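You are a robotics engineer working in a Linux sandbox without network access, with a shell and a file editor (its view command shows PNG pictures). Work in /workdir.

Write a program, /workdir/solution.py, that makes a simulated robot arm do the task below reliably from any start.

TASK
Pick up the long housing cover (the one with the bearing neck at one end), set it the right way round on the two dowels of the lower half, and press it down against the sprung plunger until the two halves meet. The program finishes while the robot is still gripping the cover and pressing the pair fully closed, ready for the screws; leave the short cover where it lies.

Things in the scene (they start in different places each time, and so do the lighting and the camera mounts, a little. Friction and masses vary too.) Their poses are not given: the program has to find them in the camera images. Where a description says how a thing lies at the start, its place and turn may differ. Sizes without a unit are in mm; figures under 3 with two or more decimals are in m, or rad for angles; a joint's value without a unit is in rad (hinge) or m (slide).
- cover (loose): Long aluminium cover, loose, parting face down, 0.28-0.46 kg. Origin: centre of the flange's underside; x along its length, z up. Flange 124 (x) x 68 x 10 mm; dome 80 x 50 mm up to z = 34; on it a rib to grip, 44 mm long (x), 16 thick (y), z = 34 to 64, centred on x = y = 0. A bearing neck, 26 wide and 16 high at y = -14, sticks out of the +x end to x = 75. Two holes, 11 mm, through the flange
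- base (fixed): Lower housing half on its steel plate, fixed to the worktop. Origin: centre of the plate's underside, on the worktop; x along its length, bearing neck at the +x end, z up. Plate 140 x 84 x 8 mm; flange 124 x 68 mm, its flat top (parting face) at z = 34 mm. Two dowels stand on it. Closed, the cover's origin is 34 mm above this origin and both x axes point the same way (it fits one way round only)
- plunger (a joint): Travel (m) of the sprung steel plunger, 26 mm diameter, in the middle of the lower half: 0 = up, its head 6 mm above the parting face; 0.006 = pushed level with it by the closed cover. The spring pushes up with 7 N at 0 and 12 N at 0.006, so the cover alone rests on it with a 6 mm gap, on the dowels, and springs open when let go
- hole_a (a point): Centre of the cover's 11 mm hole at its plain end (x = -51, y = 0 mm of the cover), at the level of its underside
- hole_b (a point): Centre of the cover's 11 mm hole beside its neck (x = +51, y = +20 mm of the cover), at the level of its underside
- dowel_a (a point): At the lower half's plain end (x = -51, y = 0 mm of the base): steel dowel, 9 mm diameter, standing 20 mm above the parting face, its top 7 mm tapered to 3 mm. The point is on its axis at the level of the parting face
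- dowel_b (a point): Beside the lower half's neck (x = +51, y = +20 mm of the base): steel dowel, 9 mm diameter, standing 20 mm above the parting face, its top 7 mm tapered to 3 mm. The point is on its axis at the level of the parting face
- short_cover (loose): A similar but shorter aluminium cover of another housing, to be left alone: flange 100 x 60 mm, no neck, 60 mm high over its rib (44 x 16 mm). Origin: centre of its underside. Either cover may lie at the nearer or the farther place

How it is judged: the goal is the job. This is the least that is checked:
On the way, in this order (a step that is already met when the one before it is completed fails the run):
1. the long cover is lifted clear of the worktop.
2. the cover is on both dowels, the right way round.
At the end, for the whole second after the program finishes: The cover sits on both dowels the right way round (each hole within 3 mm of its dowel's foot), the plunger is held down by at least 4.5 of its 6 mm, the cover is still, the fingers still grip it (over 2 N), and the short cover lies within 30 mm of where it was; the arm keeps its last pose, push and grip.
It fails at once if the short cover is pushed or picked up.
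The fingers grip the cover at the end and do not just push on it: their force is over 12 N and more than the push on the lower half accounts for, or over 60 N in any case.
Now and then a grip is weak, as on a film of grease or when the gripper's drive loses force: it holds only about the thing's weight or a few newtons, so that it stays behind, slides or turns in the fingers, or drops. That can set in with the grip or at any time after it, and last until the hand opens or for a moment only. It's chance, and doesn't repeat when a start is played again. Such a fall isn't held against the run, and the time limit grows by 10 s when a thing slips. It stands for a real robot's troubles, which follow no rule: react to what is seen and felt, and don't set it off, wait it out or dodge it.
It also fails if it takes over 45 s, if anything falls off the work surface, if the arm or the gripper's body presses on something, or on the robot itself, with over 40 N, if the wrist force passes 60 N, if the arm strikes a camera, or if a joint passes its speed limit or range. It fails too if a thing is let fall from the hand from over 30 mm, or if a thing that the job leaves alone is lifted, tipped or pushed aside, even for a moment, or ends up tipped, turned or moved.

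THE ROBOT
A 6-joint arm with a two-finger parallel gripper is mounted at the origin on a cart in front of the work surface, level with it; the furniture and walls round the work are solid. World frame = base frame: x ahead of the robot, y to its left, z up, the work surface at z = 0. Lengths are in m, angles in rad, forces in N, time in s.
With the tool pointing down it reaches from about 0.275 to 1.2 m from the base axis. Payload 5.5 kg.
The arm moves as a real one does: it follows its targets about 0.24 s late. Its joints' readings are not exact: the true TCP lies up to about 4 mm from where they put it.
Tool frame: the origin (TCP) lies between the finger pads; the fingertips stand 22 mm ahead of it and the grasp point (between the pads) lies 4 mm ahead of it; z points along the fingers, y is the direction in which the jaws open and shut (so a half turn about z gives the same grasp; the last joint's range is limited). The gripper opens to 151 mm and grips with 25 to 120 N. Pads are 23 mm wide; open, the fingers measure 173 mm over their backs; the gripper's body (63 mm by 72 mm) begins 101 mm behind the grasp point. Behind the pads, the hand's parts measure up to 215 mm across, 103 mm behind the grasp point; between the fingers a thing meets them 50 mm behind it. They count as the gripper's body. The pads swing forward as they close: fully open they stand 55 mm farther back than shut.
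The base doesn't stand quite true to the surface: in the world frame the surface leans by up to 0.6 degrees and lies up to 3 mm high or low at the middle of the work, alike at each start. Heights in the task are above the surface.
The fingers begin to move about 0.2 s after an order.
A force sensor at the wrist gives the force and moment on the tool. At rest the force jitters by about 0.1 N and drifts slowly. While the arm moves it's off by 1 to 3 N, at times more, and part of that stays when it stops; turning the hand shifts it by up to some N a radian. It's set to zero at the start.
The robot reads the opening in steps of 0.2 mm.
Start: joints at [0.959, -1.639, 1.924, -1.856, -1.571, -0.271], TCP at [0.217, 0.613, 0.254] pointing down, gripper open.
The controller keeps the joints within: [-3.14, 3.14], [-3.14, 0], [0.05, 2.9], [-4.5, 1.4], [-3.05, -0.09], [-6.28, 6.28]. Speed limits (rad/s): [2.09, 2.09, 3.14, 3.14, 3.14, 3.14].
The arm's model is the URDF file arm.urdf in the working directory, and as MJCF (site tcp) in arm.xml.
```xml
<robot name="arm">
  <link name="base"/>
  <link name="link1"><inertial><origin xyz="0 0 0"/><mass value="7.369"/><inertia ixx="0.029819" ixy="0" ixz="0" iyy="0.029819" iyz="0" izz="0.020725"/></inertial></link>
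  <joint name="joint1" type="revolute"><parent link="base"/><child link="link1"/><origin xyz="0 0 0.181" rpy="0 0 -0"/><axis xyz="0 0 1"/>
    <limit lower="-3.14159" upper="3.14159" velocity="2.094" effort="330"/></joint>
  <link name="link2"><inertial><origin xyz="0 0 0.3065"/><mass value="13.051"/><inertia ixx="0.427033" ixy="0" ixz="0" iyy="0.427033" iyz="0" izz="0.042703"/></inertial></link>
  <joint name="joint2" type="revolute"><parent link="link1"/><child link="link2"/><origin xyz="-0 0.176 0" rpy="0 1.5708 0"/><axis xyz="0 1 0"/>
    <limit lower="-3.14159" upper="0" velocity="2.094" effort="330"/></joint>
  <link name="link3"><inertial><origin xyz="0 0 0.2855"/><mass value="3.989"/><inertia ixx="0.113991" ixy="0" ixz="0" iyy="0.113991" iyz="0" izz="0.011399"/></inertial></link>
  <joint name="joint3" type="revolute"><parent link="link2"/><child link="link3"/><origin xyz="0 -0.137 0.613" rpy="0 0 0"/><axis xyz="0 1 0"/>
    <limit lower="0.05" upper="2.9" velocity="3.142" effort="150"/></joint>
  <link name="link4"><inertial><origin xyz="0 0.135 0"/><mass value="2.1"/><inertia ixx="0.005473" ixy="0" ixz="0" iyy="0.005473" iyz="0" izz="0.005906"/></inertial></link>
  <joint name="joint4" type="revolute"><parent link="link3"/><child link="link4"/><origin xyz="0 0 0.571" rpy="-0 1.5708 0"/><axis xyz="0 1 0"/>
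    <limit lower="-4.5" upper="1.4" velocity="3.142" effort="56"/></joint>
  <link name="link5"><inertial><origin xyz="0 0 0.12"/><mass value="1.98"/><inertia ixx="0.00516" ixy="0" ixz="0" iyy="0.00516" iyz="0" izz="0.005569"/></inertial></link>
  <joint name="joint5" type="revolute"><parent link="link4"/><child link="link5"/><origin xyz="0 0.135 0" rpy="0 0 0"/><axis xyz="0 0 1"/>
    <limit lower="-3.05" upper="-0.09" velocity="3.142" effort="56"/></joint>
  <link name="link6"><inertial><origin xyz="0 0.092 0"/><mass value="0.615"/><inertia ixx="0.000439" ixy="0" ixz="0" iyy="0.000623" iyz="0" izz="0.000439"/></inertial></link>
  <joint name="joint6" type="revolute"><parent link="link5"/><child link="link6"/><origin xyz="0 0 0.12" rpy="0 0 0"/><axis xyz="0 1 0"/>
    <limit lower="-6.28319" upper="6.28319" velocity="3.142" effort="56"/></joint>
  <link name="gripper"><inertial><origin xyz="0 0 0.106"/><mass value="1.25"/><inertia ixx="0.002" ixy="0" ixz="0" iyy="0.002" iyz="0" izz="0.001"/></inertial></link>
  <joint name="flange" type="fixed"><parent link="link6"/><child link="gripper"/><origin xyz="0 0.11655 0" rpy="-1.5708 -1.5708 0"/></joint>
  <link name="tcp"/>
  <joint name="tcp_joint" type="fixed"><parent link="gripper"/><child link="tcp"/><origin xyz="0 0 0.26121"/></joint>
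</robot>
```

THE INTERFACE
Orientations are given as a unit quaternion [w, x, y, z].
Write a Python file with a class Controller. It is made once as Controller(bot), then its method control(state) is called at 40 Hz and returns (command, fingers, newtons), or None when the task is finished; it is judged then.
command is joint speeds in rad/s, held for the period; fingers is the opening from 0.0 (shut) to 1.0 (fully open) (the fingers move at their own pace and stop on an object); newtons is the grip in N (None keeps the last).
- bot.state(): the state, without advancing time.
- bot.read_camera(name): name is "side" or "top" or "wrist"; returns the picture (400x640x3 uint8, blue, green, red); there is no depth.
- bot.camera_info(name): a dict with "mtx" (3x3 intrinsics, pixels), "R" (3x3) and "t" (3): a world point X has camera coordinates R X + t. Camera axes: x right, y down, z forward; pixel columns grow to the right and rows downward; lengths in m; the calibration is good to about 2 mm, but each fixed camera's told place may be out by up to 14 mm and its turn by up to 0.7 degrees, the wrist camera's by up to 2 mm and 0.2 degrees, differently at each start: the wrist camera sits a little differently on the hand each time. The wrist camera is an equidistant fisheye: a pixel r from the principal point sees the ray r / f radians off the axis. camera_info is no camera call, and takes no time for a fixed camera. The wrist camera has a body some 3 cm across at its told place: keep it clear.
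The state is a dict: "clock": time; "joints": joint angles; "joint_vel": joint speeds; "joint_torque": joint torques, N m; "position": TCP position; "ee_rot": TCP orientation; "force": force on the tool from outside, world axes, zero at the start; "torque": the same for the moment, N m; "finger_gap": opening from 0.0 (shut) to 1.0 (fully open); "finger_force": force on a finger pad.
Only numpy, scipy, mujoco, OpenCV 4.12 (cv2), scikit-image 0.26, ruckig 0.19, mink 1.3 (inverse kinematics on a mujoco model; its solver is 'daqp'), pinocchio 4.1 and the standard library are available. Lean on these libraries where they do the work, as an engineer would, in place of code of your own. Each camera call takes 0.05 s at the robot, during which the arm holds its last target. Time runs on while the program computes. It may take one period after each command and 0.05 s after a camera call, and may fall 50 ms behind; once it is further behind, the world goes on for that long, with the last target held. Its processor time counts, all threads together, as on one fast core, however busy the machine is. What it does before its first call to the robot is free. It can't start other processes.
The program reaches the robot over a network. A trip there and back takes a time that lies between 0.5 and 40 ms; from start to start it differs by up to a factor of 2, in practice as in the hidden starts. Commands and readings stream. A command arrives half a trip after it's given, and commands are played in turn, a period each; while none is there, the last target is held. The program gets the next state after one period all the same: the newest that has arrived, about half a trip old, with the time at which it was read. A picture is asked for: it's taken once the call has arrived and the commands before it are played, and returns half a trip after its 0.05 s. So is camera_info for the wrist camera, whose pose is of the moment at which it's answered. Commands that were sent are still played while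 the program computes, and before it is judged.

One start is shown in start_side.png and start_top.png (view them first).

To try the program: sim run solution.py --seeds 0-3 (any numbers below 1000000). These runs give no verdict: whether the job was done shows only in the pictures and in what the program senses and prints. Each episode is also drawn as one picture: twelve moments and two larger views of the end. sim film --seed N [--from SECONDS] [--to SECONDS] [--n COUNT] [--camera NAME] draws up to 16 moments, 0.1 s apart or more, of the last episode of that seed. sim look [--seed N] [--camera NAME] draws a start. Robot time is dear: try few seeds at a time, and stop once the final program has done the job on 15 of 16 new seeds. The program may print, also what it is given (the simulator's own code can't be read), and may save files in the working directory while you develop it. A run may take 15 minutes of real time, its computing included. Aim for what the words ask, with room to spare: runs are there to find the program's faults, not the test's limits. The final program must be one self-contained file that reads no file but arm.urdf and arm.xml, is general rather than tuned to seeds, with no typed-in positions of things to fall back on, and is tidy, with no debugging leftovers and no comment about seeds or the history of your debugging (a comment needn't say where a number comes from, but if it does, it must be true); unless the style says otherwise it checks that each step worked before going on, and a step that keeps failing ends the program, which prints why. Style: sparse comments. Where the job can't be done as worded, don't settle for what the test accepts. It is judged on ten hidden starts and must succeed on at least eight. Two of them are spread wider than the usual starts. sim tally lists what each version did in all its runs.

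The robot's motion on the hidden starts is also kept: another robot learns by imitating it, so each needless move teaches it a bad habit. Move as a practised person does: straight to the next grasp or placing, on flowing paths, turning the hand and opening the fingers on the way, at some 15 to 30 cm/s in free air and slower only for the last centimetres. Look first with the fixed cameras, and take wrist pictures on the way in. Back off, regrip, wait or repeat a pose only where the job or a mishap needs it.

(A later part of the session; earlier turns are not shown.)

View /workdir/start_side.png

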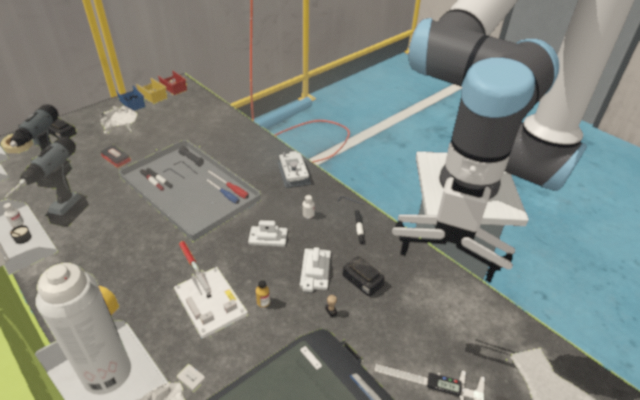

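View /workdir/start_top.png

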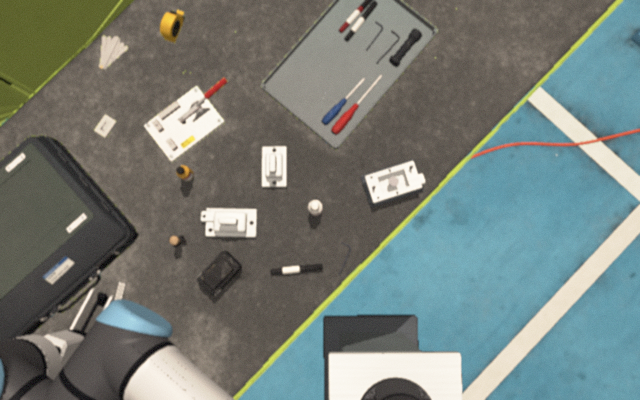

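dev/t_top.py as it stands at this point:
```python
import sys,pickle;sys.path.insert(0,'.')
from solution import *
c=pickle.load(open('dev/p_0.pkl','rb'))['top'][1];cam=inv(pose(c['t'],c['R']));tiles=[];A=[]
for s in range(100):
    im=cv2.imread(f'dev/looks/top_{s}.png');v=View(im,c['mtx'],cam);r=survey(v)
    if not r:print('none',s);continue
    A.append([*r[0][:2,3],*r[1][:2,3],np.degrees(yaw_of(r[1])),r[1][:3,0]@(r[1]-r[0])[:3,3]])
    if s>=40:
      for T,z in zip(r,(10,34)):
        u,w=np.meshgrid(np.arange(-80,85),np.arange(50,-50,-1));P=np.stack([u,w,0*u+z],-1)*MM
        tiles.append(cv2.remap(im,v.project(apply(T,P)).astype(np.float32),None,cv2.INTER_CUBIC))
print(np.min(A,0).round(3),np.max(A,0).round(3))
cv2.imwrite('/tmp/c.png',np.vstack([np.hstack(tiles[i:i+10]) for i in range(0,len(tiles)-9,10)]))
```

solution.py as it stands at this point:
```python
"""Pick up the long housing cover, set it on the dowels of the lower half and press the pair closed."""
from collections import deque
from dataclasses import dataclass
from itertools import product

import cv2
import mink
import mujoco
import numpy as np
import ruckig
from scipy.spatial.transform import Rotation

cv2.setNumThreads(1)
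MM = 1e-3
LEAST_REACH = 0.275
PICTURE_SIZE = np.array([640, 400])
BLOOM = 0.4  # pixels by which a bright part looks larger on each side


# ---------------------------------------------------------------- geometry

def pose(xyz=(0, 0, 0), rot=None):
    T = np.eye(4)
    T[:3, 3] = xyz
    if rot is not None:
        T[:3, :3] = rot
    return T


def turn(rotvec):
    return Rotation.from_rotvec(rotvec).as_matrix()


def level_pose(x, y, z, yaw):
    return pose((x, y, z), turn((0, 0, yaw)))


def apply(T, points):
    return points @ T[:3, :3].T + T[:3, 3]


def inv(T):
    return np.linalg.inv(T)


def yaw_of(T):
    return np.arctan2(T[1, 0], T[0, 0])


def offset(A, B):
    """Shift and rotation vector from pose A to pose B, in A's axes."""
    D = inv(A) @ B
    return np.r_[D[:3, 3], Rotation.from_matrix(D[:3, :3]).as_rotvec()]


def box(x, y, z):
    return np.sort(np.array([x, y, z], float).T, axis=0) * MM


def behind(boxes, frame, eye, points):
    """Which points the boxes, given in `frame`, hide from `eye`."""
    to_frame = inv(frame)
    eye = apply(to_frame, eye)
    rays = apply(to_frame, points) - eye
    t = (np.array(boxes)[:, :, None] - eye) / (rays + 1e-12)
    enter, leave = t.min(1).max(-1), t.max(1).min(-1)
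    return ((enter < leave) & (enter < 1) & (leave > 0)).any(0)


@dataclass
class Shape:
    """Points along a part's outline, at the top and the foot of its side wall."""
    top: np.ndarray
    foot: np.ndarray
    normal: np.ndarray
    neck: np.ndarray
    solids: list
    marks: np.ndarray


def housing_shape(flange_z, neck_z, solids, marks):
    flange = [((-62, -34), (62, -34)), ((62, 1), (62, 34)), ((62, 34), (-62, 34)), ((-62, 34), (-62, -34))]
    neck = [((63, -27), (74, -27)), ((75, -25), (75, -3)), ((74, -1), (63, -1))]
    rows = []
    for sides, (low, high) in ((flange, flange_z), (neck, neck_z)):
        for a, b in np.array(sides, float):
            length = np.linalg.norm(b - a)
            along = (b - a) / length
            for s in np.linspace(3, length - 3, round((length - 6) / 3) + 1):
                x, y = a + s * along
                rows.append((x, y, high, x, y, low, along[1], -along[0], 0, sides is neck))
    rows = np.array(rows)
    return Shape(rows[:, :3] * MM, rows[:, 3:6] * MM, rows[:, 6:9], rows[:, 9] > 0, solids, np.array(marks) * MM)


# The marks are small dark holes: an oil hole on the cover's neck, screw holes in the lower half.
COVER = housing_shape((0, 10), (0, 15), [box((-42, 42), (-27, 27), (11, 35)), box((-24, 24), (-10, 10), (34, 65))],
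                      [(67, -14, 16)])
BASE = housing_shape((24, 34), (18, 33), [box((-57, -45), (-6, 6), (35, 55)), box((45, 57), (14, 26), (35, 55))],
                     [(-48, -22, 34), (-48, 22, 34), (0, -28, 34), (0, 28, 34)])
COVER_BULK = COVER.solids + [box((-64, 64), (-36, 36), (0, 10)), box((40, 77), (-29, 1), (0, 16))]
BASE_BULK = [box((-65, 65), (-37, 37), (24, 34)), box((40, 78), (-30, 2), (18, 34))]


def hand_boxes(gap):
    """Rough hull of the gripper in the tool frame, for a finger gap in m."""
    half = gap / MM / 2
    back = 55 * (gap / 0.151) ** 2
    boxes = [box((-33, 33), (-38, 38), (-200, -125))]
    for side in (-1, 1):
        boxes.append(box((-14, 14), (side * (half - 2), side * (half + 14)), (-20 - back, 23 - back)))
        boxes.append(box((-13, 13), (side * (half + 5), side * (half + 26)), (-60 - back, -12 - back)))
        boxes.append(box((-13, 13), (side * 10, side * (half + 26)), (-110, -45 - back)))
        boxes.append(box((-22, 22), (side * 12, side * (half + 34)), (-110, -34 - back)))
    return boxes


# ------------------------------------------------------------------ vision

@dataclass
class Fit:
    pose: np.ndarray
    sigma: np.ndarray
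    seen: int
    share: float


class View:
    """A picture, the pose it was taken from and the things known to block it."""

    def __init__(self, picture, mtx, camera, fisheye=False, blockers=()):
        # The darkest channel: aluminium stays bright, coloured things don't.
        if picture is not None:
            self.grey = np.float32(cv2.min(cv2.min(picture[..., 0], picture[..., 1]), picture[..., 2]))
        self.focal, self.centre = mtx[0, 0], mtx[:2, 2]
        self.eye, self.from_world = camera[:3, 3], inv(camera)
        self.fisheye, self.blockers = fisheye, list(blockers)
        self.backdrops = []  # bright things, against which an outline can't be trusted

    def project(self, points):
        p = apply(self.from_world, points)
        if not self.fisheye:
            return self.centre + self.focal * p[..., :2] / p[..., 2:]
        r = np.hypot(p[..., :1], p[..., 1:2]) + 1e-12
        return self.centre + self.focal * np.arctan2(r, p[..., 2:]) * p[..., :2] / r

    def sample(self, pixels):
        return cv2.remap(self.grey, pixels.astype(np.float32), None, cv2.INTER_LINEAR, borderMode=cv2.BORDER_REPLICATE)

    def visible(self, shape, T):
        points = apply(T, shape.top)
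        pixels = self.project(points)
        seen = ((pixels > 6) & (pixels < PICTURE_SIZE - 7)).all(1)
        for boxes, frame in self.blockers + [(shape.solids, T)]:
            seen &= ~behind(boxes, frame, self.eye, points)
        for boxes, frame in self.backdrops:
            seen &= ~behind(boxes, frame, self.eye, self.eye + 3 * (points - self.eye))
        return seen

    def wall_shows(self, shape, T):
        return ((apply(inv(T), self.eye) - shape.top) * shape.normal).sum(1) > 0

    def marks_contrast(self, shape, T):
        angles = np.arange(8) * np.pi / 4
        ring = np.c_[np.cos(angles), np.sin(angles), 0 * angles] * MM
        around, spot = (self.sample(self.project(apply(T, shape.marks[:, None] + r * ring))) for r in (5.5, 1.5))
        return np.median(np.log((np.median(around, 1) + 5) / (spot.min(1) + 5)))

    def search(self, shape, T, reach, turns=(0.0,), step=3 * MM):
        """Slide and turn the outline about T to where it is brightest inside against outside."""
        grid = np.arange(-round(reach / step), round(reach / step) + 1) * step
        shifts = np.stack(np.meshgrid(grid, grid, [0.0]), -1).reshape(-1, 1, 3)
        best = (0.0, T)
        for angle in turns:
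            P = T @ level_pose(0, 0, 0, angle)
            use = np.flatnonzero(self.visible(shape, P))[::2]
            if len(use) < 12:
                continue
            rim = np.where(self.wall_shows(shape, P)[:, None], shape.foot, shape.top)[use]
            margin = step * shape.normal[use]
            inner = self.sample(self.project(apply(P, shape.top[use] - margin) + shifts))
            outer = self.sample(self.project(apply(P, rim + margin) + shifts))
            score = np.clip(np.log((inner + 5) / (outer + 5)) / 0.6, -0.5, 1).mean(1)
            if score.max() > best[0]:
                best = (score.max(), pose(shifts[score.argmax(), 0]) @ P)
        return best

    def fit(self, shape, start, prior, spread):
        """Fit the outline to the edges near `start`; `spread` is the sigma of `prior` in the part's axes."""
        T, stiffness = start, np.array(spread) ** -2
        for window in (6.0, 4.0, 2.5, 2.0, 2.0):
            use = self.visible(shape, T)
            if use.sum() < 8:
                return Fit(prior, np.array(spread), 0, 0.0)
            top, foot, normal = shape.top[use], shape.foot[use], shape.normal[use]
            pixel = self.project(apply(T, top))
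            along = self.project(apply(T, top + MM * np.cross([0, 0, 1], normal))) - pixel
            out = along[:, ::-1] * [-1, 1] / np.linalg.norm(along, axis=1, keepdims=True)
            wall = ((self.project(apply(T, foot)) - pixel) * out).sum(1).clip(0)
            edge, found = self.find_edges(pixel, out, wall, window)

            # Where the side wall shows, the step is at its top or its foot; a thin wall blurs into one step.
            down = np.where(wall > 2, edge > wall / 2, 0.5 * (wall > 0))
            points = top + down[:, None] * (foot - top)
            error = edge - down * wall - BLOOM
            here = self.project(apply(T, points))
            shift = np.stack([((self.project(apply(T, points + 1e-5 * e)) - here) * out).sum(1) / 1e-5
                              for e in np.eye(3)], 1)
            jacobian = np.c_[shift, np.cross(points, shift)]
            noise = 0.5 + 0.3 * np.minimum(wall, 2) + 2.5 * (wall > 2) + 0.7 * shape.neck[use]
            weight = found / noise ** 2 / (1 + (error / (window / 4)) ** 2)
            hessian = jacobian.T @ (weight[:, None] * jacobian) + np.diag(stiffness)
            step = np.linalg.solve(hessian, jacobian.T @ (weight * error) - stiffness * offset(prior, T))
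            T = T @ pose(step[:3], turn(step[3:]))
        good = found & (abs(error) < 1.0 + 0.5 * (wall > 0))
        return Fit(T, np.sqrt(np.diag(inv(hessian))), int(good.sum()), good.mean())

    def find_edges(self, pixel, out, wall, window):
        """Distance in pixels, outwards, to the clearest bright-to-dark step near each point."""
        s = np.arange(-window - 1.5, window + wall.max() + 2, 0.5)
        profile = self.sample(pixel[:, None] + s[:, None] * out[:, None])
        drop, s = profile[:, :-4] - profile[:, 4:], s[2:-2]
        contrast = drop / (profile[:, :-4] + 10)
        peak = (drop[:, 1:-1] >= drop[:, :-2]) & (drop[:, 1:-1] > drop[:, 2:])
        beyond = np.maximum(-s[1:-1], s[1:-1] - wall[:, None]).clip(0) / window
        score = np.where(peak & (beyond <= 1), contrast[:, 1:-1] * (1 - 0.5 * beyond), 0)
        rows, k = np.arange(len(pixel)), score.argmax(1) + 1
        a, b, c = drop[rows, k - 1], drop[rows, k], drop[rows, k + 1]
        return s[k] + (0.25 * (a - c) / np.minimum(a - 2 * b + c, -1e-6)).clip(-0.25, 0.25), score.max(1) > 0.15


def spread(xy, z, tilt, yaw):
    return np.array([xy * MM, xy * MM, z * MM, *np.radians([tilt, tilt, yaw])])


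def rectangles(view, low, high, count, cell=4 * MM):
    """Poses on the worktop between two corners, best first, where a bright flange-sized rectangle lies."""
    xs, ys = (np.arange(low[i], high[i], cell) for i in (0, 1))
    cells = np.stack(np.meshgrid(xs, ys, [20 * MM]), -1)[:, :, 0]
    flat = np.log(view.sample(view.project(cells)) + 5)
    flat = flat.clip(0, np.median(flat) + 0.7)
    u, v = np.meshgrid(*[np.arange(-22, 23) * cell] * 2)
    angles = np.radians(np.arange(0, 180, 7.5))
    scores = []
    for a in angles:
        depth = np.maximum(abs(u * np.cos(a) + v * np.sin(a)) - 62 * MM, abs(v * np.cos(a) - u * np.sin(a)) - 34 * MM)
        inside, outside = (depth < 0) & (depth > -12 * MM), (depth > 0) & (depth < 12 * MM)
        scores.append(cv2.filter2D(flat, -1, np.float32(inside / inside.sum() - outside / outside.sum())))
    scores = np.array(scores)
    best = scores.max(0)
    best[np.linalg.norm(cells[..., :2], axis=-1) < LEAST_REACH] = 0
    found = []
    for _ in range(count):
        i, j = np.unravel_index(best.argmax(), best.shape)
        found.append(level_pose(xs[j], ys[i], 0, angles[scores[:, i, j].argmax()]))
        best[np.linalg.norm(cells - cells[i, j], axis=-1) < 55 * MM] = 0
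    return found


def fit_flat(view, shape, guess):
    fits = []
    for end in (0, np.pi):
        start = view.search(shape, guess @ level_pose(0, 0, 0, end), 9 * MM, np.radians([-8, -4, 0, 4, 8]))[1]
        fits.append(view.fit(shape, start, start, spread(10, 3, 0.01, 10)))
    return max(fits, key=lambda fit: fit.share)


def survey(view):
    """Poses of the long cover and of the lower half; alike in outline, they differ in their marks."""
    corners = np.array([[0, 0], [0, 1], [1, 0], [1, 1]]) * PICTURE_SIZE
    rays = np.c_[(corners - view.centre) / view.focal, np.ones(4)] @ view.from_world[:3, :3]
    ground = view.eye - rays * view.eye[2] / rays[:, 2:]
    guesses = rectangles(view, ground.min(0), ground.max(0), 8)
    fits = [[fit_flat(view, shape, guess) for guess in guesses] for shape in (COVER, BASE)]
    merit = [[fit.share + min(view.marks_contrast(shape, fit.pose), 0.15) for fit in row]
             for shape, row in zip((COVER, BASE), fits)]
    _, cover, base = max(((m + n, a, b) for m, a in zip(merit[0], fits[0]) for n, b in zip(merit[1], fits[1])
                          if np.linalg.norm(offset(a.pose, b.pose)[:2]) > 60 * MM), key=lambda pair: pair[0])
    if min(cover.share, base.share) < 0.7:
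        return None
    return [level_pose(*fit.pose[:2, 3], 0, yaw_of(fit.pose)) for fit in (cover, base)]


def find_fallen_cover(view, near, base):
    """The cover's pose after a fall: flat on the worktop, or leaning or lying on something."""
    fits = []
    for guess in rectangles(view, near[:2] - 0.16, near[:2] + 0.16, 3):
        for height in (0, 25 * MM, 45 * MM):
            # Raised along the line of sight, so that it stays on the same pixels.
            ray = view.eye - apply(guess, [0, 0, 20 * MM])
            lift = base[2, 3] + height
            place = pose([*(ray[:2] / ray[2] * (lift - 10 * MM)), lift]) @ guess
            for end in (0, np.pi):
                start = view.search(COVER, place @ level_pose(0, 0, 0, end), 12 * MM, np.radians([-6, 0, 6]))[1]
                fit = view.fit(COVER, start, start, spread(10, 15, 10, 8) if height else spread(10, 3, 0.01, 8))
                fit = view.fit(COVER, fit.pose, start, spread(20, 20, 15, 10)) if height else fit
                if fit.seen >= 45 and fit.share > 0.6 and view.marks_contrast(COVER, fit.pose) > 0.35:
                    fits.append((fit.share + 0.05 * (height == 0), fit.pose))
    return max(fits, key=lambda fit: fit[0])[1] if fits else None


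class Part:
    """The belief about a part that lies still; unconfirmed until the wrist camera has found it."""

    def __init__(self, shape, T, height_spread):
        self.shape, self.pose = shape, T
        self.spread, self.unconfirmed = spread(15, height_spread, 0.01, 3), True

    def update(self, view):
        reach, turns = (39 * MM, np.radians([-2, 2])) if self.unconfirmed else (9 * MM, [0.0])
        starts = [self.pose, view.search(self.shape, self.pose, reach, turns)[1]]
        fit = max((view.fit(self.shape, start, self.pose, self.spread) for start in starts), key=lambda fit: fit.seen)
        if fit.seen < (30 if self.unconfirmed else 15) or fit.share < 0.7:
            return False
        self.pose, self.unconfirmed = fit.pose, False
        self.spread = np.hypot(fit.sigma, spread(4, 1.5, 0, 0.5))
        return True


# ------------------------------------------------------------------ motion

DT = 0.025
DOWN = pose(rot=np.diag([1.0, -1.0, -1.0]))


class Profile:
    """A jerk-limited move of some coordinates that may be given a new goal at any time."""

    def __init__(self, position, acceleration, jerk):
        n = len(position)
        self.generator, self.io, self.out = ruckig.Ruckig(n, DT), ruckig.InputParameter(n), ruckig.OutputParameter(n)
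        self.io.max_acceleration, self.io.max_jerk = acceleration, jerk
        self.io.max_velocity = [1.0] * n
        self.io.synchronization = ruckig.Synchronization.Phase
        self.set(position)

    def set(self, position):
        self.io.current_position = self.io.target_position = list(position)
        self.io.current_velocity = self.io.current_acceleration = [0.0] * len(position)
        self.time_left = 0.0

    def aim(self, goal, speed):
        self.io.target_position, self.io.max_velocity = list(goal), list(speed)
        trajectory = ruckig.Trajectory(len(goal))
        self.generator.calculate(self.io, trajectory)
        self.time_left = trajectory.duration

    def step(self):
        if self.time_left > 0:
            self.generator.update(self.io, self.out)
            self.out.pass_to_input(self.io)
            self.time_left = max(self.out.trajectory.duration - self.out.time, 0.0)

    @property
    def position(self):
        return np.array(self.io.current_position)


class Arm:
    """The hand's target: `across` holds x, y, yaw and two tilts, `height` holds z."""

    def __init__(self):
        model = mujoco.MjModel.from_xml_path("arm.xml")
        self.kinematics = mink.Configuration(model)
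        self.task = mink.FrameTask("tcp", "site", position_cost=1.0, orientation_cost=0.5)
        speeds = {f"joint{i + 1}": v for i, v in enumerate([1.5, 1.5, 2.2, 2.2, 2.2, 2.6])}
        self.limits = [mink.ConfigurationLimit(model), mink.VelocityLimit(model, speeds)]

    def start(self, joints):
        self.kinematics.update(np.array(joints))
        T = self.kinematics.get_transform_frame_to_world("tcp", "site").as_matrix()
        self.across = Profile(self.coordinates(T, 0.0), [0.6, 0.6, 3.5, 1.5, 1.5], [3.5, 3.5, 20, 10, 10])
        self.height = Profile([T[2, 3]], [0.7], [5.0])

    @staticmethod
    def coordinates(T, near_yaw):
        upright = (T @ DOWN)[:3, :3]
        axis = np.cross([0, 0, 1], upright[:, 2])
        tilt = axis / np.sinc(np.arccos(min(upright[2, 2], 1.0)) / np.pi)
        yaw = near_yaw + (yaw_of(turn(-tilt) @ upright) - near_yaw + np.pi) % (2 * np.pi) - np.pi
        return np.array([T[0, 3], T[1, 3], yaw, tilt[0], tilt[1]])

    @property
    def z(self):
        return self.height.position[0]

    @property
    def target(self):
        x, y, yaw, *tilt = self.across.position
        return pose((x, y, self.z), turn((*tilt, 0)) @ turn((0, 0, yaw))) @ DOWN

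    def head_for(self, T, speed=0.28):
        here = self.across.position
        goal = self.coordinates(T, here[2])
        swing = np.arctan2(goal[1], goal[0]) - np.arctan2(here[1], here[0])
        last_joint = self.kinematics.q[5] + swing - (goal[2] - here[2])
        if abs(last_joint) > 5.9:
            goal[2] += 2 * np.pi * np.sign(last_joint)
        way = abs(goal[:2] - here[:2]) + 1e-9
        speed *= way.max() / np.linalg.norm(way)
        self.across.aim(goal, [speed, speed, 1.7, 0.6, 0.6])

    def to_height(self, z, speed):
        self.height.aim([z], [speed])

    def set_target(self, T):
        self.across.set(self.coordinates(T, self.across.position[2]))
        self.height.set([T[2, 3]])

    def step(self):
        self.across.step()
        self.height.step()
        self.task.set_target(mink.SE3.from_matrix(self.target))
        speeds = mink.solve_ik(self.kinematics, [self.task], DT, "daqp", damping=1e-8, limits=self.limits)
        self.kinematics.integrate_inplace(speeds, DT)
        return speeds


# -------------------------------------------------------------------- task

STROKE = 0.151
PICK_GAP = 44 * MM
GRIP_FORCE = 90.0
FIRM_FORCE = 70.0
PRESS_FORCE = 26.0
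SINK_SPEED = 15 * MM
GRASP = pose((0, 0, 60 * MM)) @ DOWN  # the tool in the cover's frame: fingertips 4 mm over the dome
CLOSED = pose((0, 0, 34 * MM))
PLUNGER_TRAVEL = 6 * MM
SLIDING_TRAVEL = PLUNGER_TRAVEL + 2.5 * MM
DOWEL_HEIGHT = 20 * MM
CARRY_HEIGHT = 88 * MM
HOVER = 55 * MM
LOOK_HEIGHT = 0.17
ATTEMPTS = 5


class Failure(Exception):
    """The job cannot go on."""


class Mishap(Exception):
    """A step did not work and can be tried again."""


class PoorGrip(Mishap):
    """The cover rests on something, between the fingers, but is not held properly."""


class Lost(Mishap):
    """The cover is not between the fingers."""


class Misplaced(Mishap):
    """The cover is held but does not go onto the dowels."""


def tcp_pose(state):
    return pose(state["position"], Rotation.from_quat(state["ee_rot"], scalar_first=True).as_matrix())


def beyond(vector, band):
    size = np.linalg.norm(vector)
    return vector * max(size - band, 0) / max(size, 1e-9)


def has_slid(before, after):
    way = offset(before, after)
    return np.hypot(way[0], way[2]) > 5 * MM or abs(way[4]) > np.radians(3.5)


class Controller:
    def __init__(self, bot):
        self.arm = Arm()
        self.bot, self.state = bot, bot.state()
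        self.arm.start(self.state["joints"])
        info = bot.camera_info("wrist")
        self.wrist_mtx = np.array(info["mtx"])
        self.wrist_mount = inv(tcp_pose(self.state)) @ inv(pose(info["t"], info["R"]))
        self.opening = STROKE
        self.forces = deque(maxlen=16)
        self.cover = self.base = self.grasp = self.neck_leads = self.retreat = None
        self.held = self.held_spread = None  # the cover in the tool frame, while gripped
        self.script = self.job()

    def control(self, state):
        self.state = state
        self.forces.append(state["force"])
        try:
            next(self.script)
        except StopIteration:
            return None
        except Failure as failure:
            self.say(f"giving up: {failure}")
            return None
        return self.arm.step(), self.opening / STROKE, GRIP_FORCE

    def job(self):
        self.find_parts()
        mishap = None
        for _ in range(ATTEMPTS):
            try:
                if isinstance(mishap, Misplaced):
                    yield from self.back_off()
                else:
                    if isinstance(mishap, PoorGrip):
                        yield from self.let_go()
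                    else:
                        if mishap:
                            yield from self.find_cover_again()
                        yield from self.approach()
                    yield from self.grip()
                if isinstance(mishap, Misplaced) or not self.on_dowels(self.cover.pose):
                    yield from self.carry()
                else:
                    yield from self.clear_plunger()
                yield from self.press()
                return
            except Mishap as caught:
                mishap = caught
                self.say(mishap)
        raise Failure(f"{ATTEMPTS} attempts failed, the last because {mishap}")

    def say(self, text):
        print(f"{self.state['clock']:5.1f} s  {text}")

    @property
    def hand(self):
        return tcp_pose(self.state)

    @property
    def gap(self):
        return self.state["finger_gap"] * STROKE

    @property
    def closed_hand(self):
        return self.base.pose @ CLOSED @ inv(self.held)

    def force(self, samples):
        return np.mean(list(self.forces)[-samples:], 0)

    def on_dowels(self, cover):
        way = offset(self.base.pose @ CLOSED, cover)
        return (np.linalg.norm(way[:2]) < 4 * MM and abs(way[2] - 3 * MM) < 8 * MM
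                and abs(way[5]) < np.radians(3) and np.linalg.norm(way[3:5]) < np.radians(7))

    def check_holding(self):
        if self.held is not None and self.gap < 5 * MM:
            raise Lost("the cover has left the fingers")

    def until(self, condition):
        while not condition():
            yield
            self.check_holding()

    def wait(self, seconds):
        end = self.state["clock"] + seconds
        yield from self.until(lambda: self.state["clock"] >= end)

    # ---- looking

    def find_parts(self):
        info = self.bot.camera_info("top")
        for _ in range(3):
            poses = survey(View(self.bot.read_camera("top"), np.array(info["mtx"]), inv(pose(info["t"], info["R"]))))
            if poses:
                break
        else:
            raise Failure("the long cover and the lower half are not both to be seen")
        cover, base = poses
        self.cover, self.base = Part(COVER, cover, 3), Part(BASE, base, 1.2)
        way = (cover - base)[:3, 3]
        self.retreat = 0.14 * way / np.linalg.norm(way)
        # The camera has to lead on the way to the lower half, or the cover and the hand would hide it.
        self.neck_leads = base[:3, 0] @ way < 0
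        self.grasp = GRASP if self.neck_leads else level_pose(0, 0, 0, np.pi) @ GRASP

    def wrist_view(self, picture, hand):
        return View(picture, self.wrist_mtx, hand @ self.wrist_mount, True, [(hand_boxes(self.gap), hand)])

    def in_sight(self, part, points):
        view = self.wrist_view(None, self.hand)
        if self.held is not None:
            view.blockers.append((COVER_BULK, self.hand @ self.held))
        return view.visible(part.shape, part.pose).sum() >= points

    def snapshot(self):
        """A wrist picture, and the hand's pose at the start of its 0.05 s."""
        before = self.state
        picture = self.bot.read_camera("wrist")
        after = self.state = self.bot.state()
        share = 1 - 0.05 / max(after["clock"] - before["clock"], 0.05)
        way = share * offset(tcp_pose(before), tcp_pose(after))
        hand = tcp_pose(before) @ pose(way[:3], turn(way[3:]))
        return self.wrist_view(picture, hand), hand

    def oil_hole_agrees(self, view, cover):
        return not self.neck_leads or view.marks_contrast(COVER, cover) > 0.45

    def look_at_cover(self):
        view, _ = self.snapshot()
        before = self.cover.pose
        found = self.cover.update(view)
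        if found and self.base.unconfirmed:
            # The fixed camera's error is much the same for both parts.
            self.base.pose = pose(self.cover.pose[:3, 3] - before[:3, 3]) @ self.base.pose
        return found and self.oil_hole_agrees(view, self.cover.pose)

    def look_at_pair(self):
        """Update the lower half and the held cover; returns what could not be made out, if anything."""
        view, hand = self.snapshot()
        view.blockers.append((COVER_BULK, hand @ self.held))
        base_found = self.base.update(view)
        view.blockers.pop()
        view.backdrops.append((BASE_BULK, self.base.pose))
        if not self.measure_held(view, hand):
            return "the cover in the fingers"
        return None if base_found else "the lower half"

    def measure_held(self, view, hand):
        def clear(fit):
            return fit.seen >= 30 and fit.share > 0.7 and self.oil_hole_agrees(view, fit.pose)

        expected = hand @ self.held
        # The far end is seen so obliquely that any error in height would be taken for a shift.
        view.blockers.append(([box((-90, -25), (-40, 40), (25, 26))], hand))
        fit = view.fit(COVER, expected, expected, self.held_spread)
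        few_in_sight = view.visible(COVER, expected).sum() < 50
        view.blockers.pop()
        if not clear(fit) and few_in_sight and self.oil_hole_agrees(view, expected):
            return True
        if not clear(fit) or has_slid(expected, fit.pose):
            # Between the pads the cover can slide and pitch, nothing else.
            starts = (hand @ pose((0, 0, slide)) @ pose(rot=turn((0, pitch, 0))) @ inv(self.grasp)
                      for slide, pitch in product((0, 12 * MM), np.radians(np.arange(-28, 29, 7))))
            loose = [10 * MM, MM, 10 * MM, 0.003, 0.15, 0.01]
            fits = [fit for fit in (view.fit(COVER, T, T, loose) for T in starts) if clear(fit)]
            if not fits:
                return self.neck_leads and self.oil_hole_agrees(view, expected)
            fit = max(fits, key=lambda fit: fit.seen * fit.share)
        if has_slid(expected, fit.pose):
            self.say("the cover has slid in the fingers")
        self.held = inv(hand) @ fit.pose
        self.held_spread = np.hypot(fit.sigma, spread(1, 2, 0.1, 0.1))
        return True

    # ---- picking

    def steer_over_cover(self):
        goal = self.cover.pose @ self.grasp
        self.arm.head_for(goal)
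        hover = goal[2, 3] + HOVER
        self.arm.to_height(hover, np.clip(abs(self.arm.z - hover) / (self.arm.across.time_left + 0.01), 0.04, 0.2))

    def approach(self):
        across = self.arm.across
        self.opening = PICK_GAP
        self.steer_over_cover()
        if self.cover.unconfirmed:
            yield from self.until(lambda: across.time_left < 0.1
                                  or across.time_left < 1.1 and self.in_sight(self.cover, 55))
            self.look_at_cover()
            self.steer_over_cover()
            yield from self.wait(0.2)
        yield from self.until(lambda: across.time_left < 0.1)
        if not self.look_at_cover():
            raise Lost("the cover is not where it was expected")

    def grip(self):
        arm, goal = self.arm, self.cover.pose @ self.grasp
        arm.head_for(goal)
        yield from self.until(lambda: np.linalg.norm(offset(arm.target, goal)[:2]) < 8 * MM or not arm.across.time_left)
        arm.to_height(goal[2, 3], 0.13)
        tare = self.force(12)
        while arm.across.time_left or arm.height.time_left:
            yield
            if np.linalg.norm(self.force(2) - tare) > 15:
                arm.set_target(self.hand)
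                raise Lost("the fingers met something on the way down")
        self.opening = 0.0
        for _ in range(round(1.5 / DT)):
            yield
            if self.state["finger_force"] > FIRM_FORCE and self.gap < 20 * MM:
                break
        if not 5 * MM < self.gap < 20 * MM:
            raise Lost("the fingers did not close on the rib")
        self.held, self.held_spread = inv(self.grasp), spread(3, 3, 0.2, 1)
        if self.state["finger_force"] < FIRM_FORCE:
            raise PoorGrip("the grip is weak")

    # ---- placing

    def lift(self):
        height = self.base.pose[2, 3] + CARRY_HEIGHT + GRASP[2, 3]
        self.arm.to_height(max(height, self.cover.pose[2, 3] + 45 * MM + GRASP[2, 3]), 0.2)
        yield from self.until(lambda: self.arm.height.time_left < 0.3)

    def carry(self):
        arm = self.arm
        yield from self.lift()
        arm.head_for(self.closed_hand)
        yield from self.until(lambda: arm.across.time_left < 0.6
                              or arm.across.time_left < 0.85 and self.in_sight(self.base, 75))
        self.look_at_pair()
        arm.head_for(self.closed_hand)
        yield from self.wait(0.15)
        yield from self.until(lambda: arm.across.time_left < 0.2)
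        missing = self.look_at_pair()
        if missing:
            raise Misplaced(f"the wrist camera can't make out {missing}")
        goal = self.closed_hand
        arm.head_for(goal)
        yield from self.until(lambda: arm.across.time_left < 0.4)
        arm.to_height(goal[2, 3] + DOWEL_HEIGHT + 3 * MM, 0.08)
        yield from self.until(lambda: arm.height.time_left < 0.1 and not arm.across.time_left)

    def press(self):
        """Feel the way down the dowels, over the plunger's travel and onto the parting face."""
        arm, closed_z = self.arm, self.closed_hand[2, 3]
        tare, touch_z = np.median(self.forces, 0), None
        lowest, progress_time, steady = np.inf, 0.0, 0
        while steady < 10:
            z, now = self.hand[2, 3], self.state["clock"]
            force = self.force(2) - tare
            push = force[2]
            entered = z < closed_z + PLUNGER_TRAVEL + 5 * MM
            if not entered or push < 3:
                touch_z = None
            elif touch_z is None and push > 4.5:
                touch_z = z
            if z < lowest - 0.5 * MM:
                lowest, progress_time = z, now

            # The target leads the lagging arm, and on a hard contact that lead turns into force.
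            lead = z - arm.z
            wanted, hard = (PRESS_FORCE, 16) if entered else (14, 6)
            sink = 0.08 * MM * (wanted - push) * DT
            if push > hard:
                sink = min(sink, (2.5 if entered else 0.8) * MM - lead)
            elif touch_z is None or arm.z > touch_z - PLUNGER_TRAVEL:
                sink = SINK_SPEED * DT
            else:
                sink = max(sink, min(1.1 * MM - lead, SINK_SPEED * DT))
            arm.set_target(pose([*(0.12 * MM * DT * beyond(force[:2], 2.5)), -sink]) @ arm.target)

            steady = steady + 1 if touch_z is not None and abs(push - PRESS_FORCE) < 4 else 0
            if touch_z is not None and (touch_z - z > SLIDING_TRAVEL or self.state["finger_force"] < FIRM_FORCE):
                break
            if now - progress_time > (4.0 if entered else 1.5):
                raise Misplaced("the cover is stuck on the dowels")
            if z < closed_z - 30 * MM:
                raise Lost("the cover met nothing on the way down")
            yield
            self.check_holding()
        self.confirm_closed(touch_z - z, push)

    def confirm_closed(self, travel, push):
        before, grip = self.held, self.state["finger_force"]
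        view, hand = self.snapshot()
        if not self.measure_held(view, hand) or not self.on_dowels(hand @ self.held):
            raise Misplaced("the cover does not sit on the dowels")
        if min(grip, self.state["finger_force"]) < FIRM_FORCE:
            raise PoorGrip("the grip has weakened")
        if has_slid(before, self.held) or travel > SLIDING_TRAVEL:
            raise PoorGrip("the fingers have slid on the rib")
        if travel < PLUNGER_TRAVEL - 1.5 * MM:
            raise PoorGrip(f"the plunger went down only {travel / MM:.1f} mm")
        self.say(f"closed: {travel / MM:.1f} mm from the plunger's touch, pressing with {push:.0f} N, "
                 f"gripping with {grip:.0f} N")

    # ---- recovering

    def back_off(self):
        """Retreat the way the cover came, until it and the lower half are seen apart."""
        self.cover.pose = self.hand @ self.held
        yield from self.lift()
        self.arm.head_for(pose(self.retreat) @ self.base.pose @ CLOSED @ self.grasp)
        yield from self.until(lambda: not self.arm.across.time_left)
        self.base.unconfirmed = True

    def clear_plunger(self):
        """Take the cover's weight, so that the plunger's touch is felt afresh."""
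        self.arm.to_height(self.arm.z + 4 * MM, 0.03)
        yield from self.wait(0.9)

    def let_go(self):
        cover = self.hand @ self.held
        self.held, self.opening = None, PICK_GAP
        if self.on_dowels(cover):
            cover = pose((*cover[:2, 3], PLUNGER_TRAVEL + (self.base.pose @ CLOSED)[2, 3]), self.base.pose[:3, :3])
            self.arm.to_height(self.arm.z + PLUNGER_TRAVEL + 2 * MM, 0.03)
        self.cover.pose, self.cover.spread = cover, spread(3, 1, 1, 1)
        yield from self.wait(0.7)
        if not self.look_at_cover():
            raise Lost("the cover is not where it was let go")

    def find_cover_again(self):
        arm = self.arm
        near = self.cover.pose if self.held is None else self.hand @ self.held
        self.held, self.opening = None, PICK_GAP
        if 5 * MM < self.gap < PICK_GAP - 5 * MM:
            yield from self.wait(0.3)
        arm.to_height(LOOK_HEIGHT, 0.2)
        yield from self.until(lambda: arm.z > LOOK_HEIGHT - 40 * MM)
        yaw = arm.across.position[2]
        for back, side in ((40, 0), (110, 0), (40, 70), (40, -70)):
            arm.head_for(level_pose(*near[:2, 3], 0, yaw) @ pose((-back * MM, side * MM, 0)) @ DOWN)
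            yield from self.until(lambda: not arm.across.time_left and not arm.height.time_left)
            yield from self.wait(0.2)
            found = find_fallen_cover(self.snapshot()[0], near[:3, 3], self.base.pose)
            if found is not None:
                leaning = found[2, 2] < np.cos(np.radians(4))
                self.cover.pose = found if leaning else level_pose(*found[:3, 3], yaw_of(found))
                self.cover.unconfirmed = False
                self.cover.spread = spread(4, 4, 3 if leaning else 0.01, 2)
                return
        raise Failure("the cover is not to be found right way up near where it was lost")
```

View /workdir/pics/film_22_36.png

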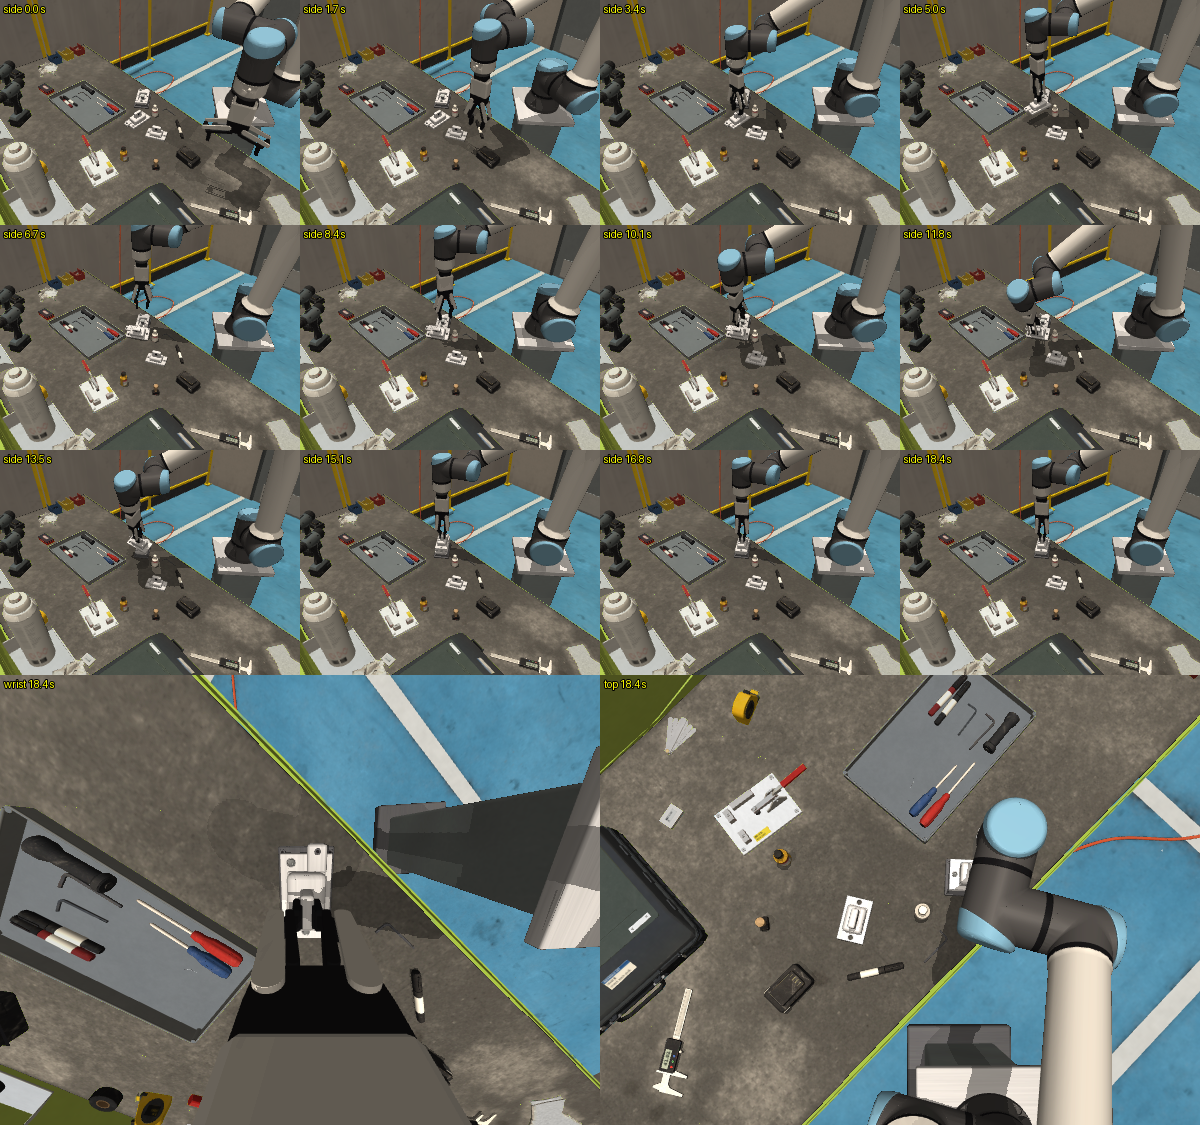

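```bash
cd /workdir; python - <<'E'
s=open('solution.py').read()
def rep(a,b):
    global s
    assert s.count(a)==1,(a,s.count(a));s=s.replace(a,b)
a=s.index("                if isinstance(mishap, Misplaced):");b=s.index("                return\n            except Mishap")
s=s[:a]+"                yield from self.attempt(mishap)\n"+s[b:]
rep('''    def say(self''','''    def attempt(self, last_mishap):
        if isinstance(last_mishap, Misplaced):
            yield from self.back_off()
            yield from self.carry()
        else:
            if isinstance(last_mishap, Lost):
                yield from self.find_cover_again()
            yield from self.let_go() if isinstance(last_mishap, PoorGrip) else self.approach()
            yield from self.grip()
            yield from self.clear_plunger() if self.on_dowels(self.cover.pose) else self.carry()
        yield from self.press()

    def say(self''')
rep("        self.cover.pose = self.hand @ self.held\n","")
rep("fingertips 4 mm over the dome","fingertips a little over the dome")
rep("        return best\n","        return best[1]\n")
s=s.replace("8]))[1]","8]))").replace("6]))[1]","6]))").replace("turns)[1]]","turns)]")
rep("def fit(self, shape, start, prior, spread):","def fit(self, shape, start, prior, sigma):")
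rep("`spread` is the sigma of `prior` in","`sigma` is that of `prior`, in")
s=s.replace("np.array(spread)","np.array(sigma)")
rep("        beyond = np.maximum","        astray = np.maximum");rep("(beyond <= 1), contrast[:, 1:-1] * (1 - 0.5 * beyond)","(astray <= 1), contrast[:, 1:-1] * (1 - 0.5 * astray)")
rep("def inv(T):\n    return np.linalg.inv(T)\n\n\n","");rep("import ruckig\n","import ruckig\nfrom numpy.linalg import inv\n")
rep("def spread(xy, z, tilt, yaw):\n",'def spread(xy, z, tilt, yaw):\n    """A pose\'s sigma, from mm and degrees."""\n')
rep("    seen: int\n    share: float\n","    seen: int  # outline points that lie on an edge\n    share: float  # their share of the points in sight\n")
rep('''        # The darkest channel: aluminium stays bright, coloured things don't.
        if picture is not None:
''','''        if picture is not None:
            # The darkest channel: aluminium stays bright, coloured things don't.
''')
open('solution.py','w').write(s)
E
python dev/t_top.py; sim run solution.py --seeds 1000-1007
```

```text
[ 3.50000e-01  1.64000e-01  4.28000e-01 -5.10000e-02 -1.07288e+02
  5.70000e-02] [  0.655   0.419   0.693   0.226 -73.316   0.399]
seed 1000: ran (16.77 s, 0.62 s of it while the program computed)
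  peaks (forces smoothed over 0.04 s; joint_speed as a share of its limit): {'wrist_N': 24.74, 'joint_speed': 0.28}
  printed:
      4.2 s  the cover has left the fingers
      7.6 s  the cover has left the fingers
     15.5 s  closed: 5.8 mm from the plunger's touch, pressing with 26 N, gripping with 97 N
seed 1001: ran (10.87 s, 0.23 s of it while the program computed)
  peaks (forces smoothed over 0.04 s; joint_speed as a share of its limit): {'wrist_N': 32.64, 'joint_speed': 0.63}
  printed:
      9.6 s  closed: 5.8 mm from the plunger's touch, pressing with 23 N, gripping with 96 N
seed 1002: ran (18.12 s, 0.48 s of it while the program computed)
  peaks (forces smoothed over 0.04 s; joint_speed as a share of its limit): {'wrist_N': 20.83, 'joint_speed': 0.43}
  printed:
      3.7 s  the cover has left the fingers
      7.2 s  the cover has left the fingers
     16.8 s  closed: 5.9 mm from the plunger's touch, pressing with 23 N, gripping with 97 N
seed 1003: ran (10.65 s, 0.24 s of it while the program computed)
  peaks (forces smoothed over 0.04 s; joint_speed as a share of its limit): {'wrist_N': 22.19, 'joint_speed': 0.47}
  printed:
      9.3 s  closed: 5.9 mm from the plunger's touch, pressing with 25 N, gripping with 96 N
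seed 1004: ran (9.71 s, 0.3 s of it while the program computed)
  peaks (forces smoothed over 0.04 s; joint_speed as a share of its limit): {'wrist_N': 25.74, 'joint_speed': 0.38}
  printed:
      8.4 s  closed: 5.7 mm from the plunger's touch, pressing with 27 N, gripping with 97 N
seed 1005: ran (9.7 s, 0.22 s of it while the program computed)
  peaks (forces smoothed over 0.04 s; joint_speed as a share of its limit): {'wrist_N': 22.89, 'joint_speed': 0.3}
  printed:
      8.4 s  closed: 5.8 mm from the plunger's touch, pressing with 23 N, gripping with 97 N
seed 1006: ran (10.74 s, 0.26 s of it while the program computed)
  peaks (forces smoothed over 0.04 s; joint_speed as a share of its limit): {'wrist_N': 22.05, 'joint_speed': 0.43}
  printed:
      9.4 s  closed: 6.0 mm from the plunger's touch, pressing with 24 N, gripping with 96 N
seed 1007: ran (9.88 s, 0.3 s of it while the program computed)
  peaks (forces smoothed over 0.04 s; joint_speed as a share of its limit): {'wrist_N': 23.44, 'joint_speed': 0.39}
  printed:
      8.6 s  closed: 5.9 mm from the plunger's touch, pressing with 25 N, gripping with 97 N
seed 1000 drawn, picture: /workdir/pics/film_31_1000.png
seed 1001 drawn, picture: /workdir/pics/film_31_1001.png
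seed 1002 drawn, picture: /workdir/pics/film_31_1002.png
seed 1003 drawn, picture: /workdir/pics/film_31_1003.png
seed 1004 drawn, picture: /workdir/pics/film_31_1004.png
seed 1005 drawn, picture: /workdir/pics/film_31_1005.png
seed 1006 drawn, picture: /workdir/pics/film_31_1006.png
seed 1007 drawn, picture: /workdir/pics/film_31_1007.png
8 run
```

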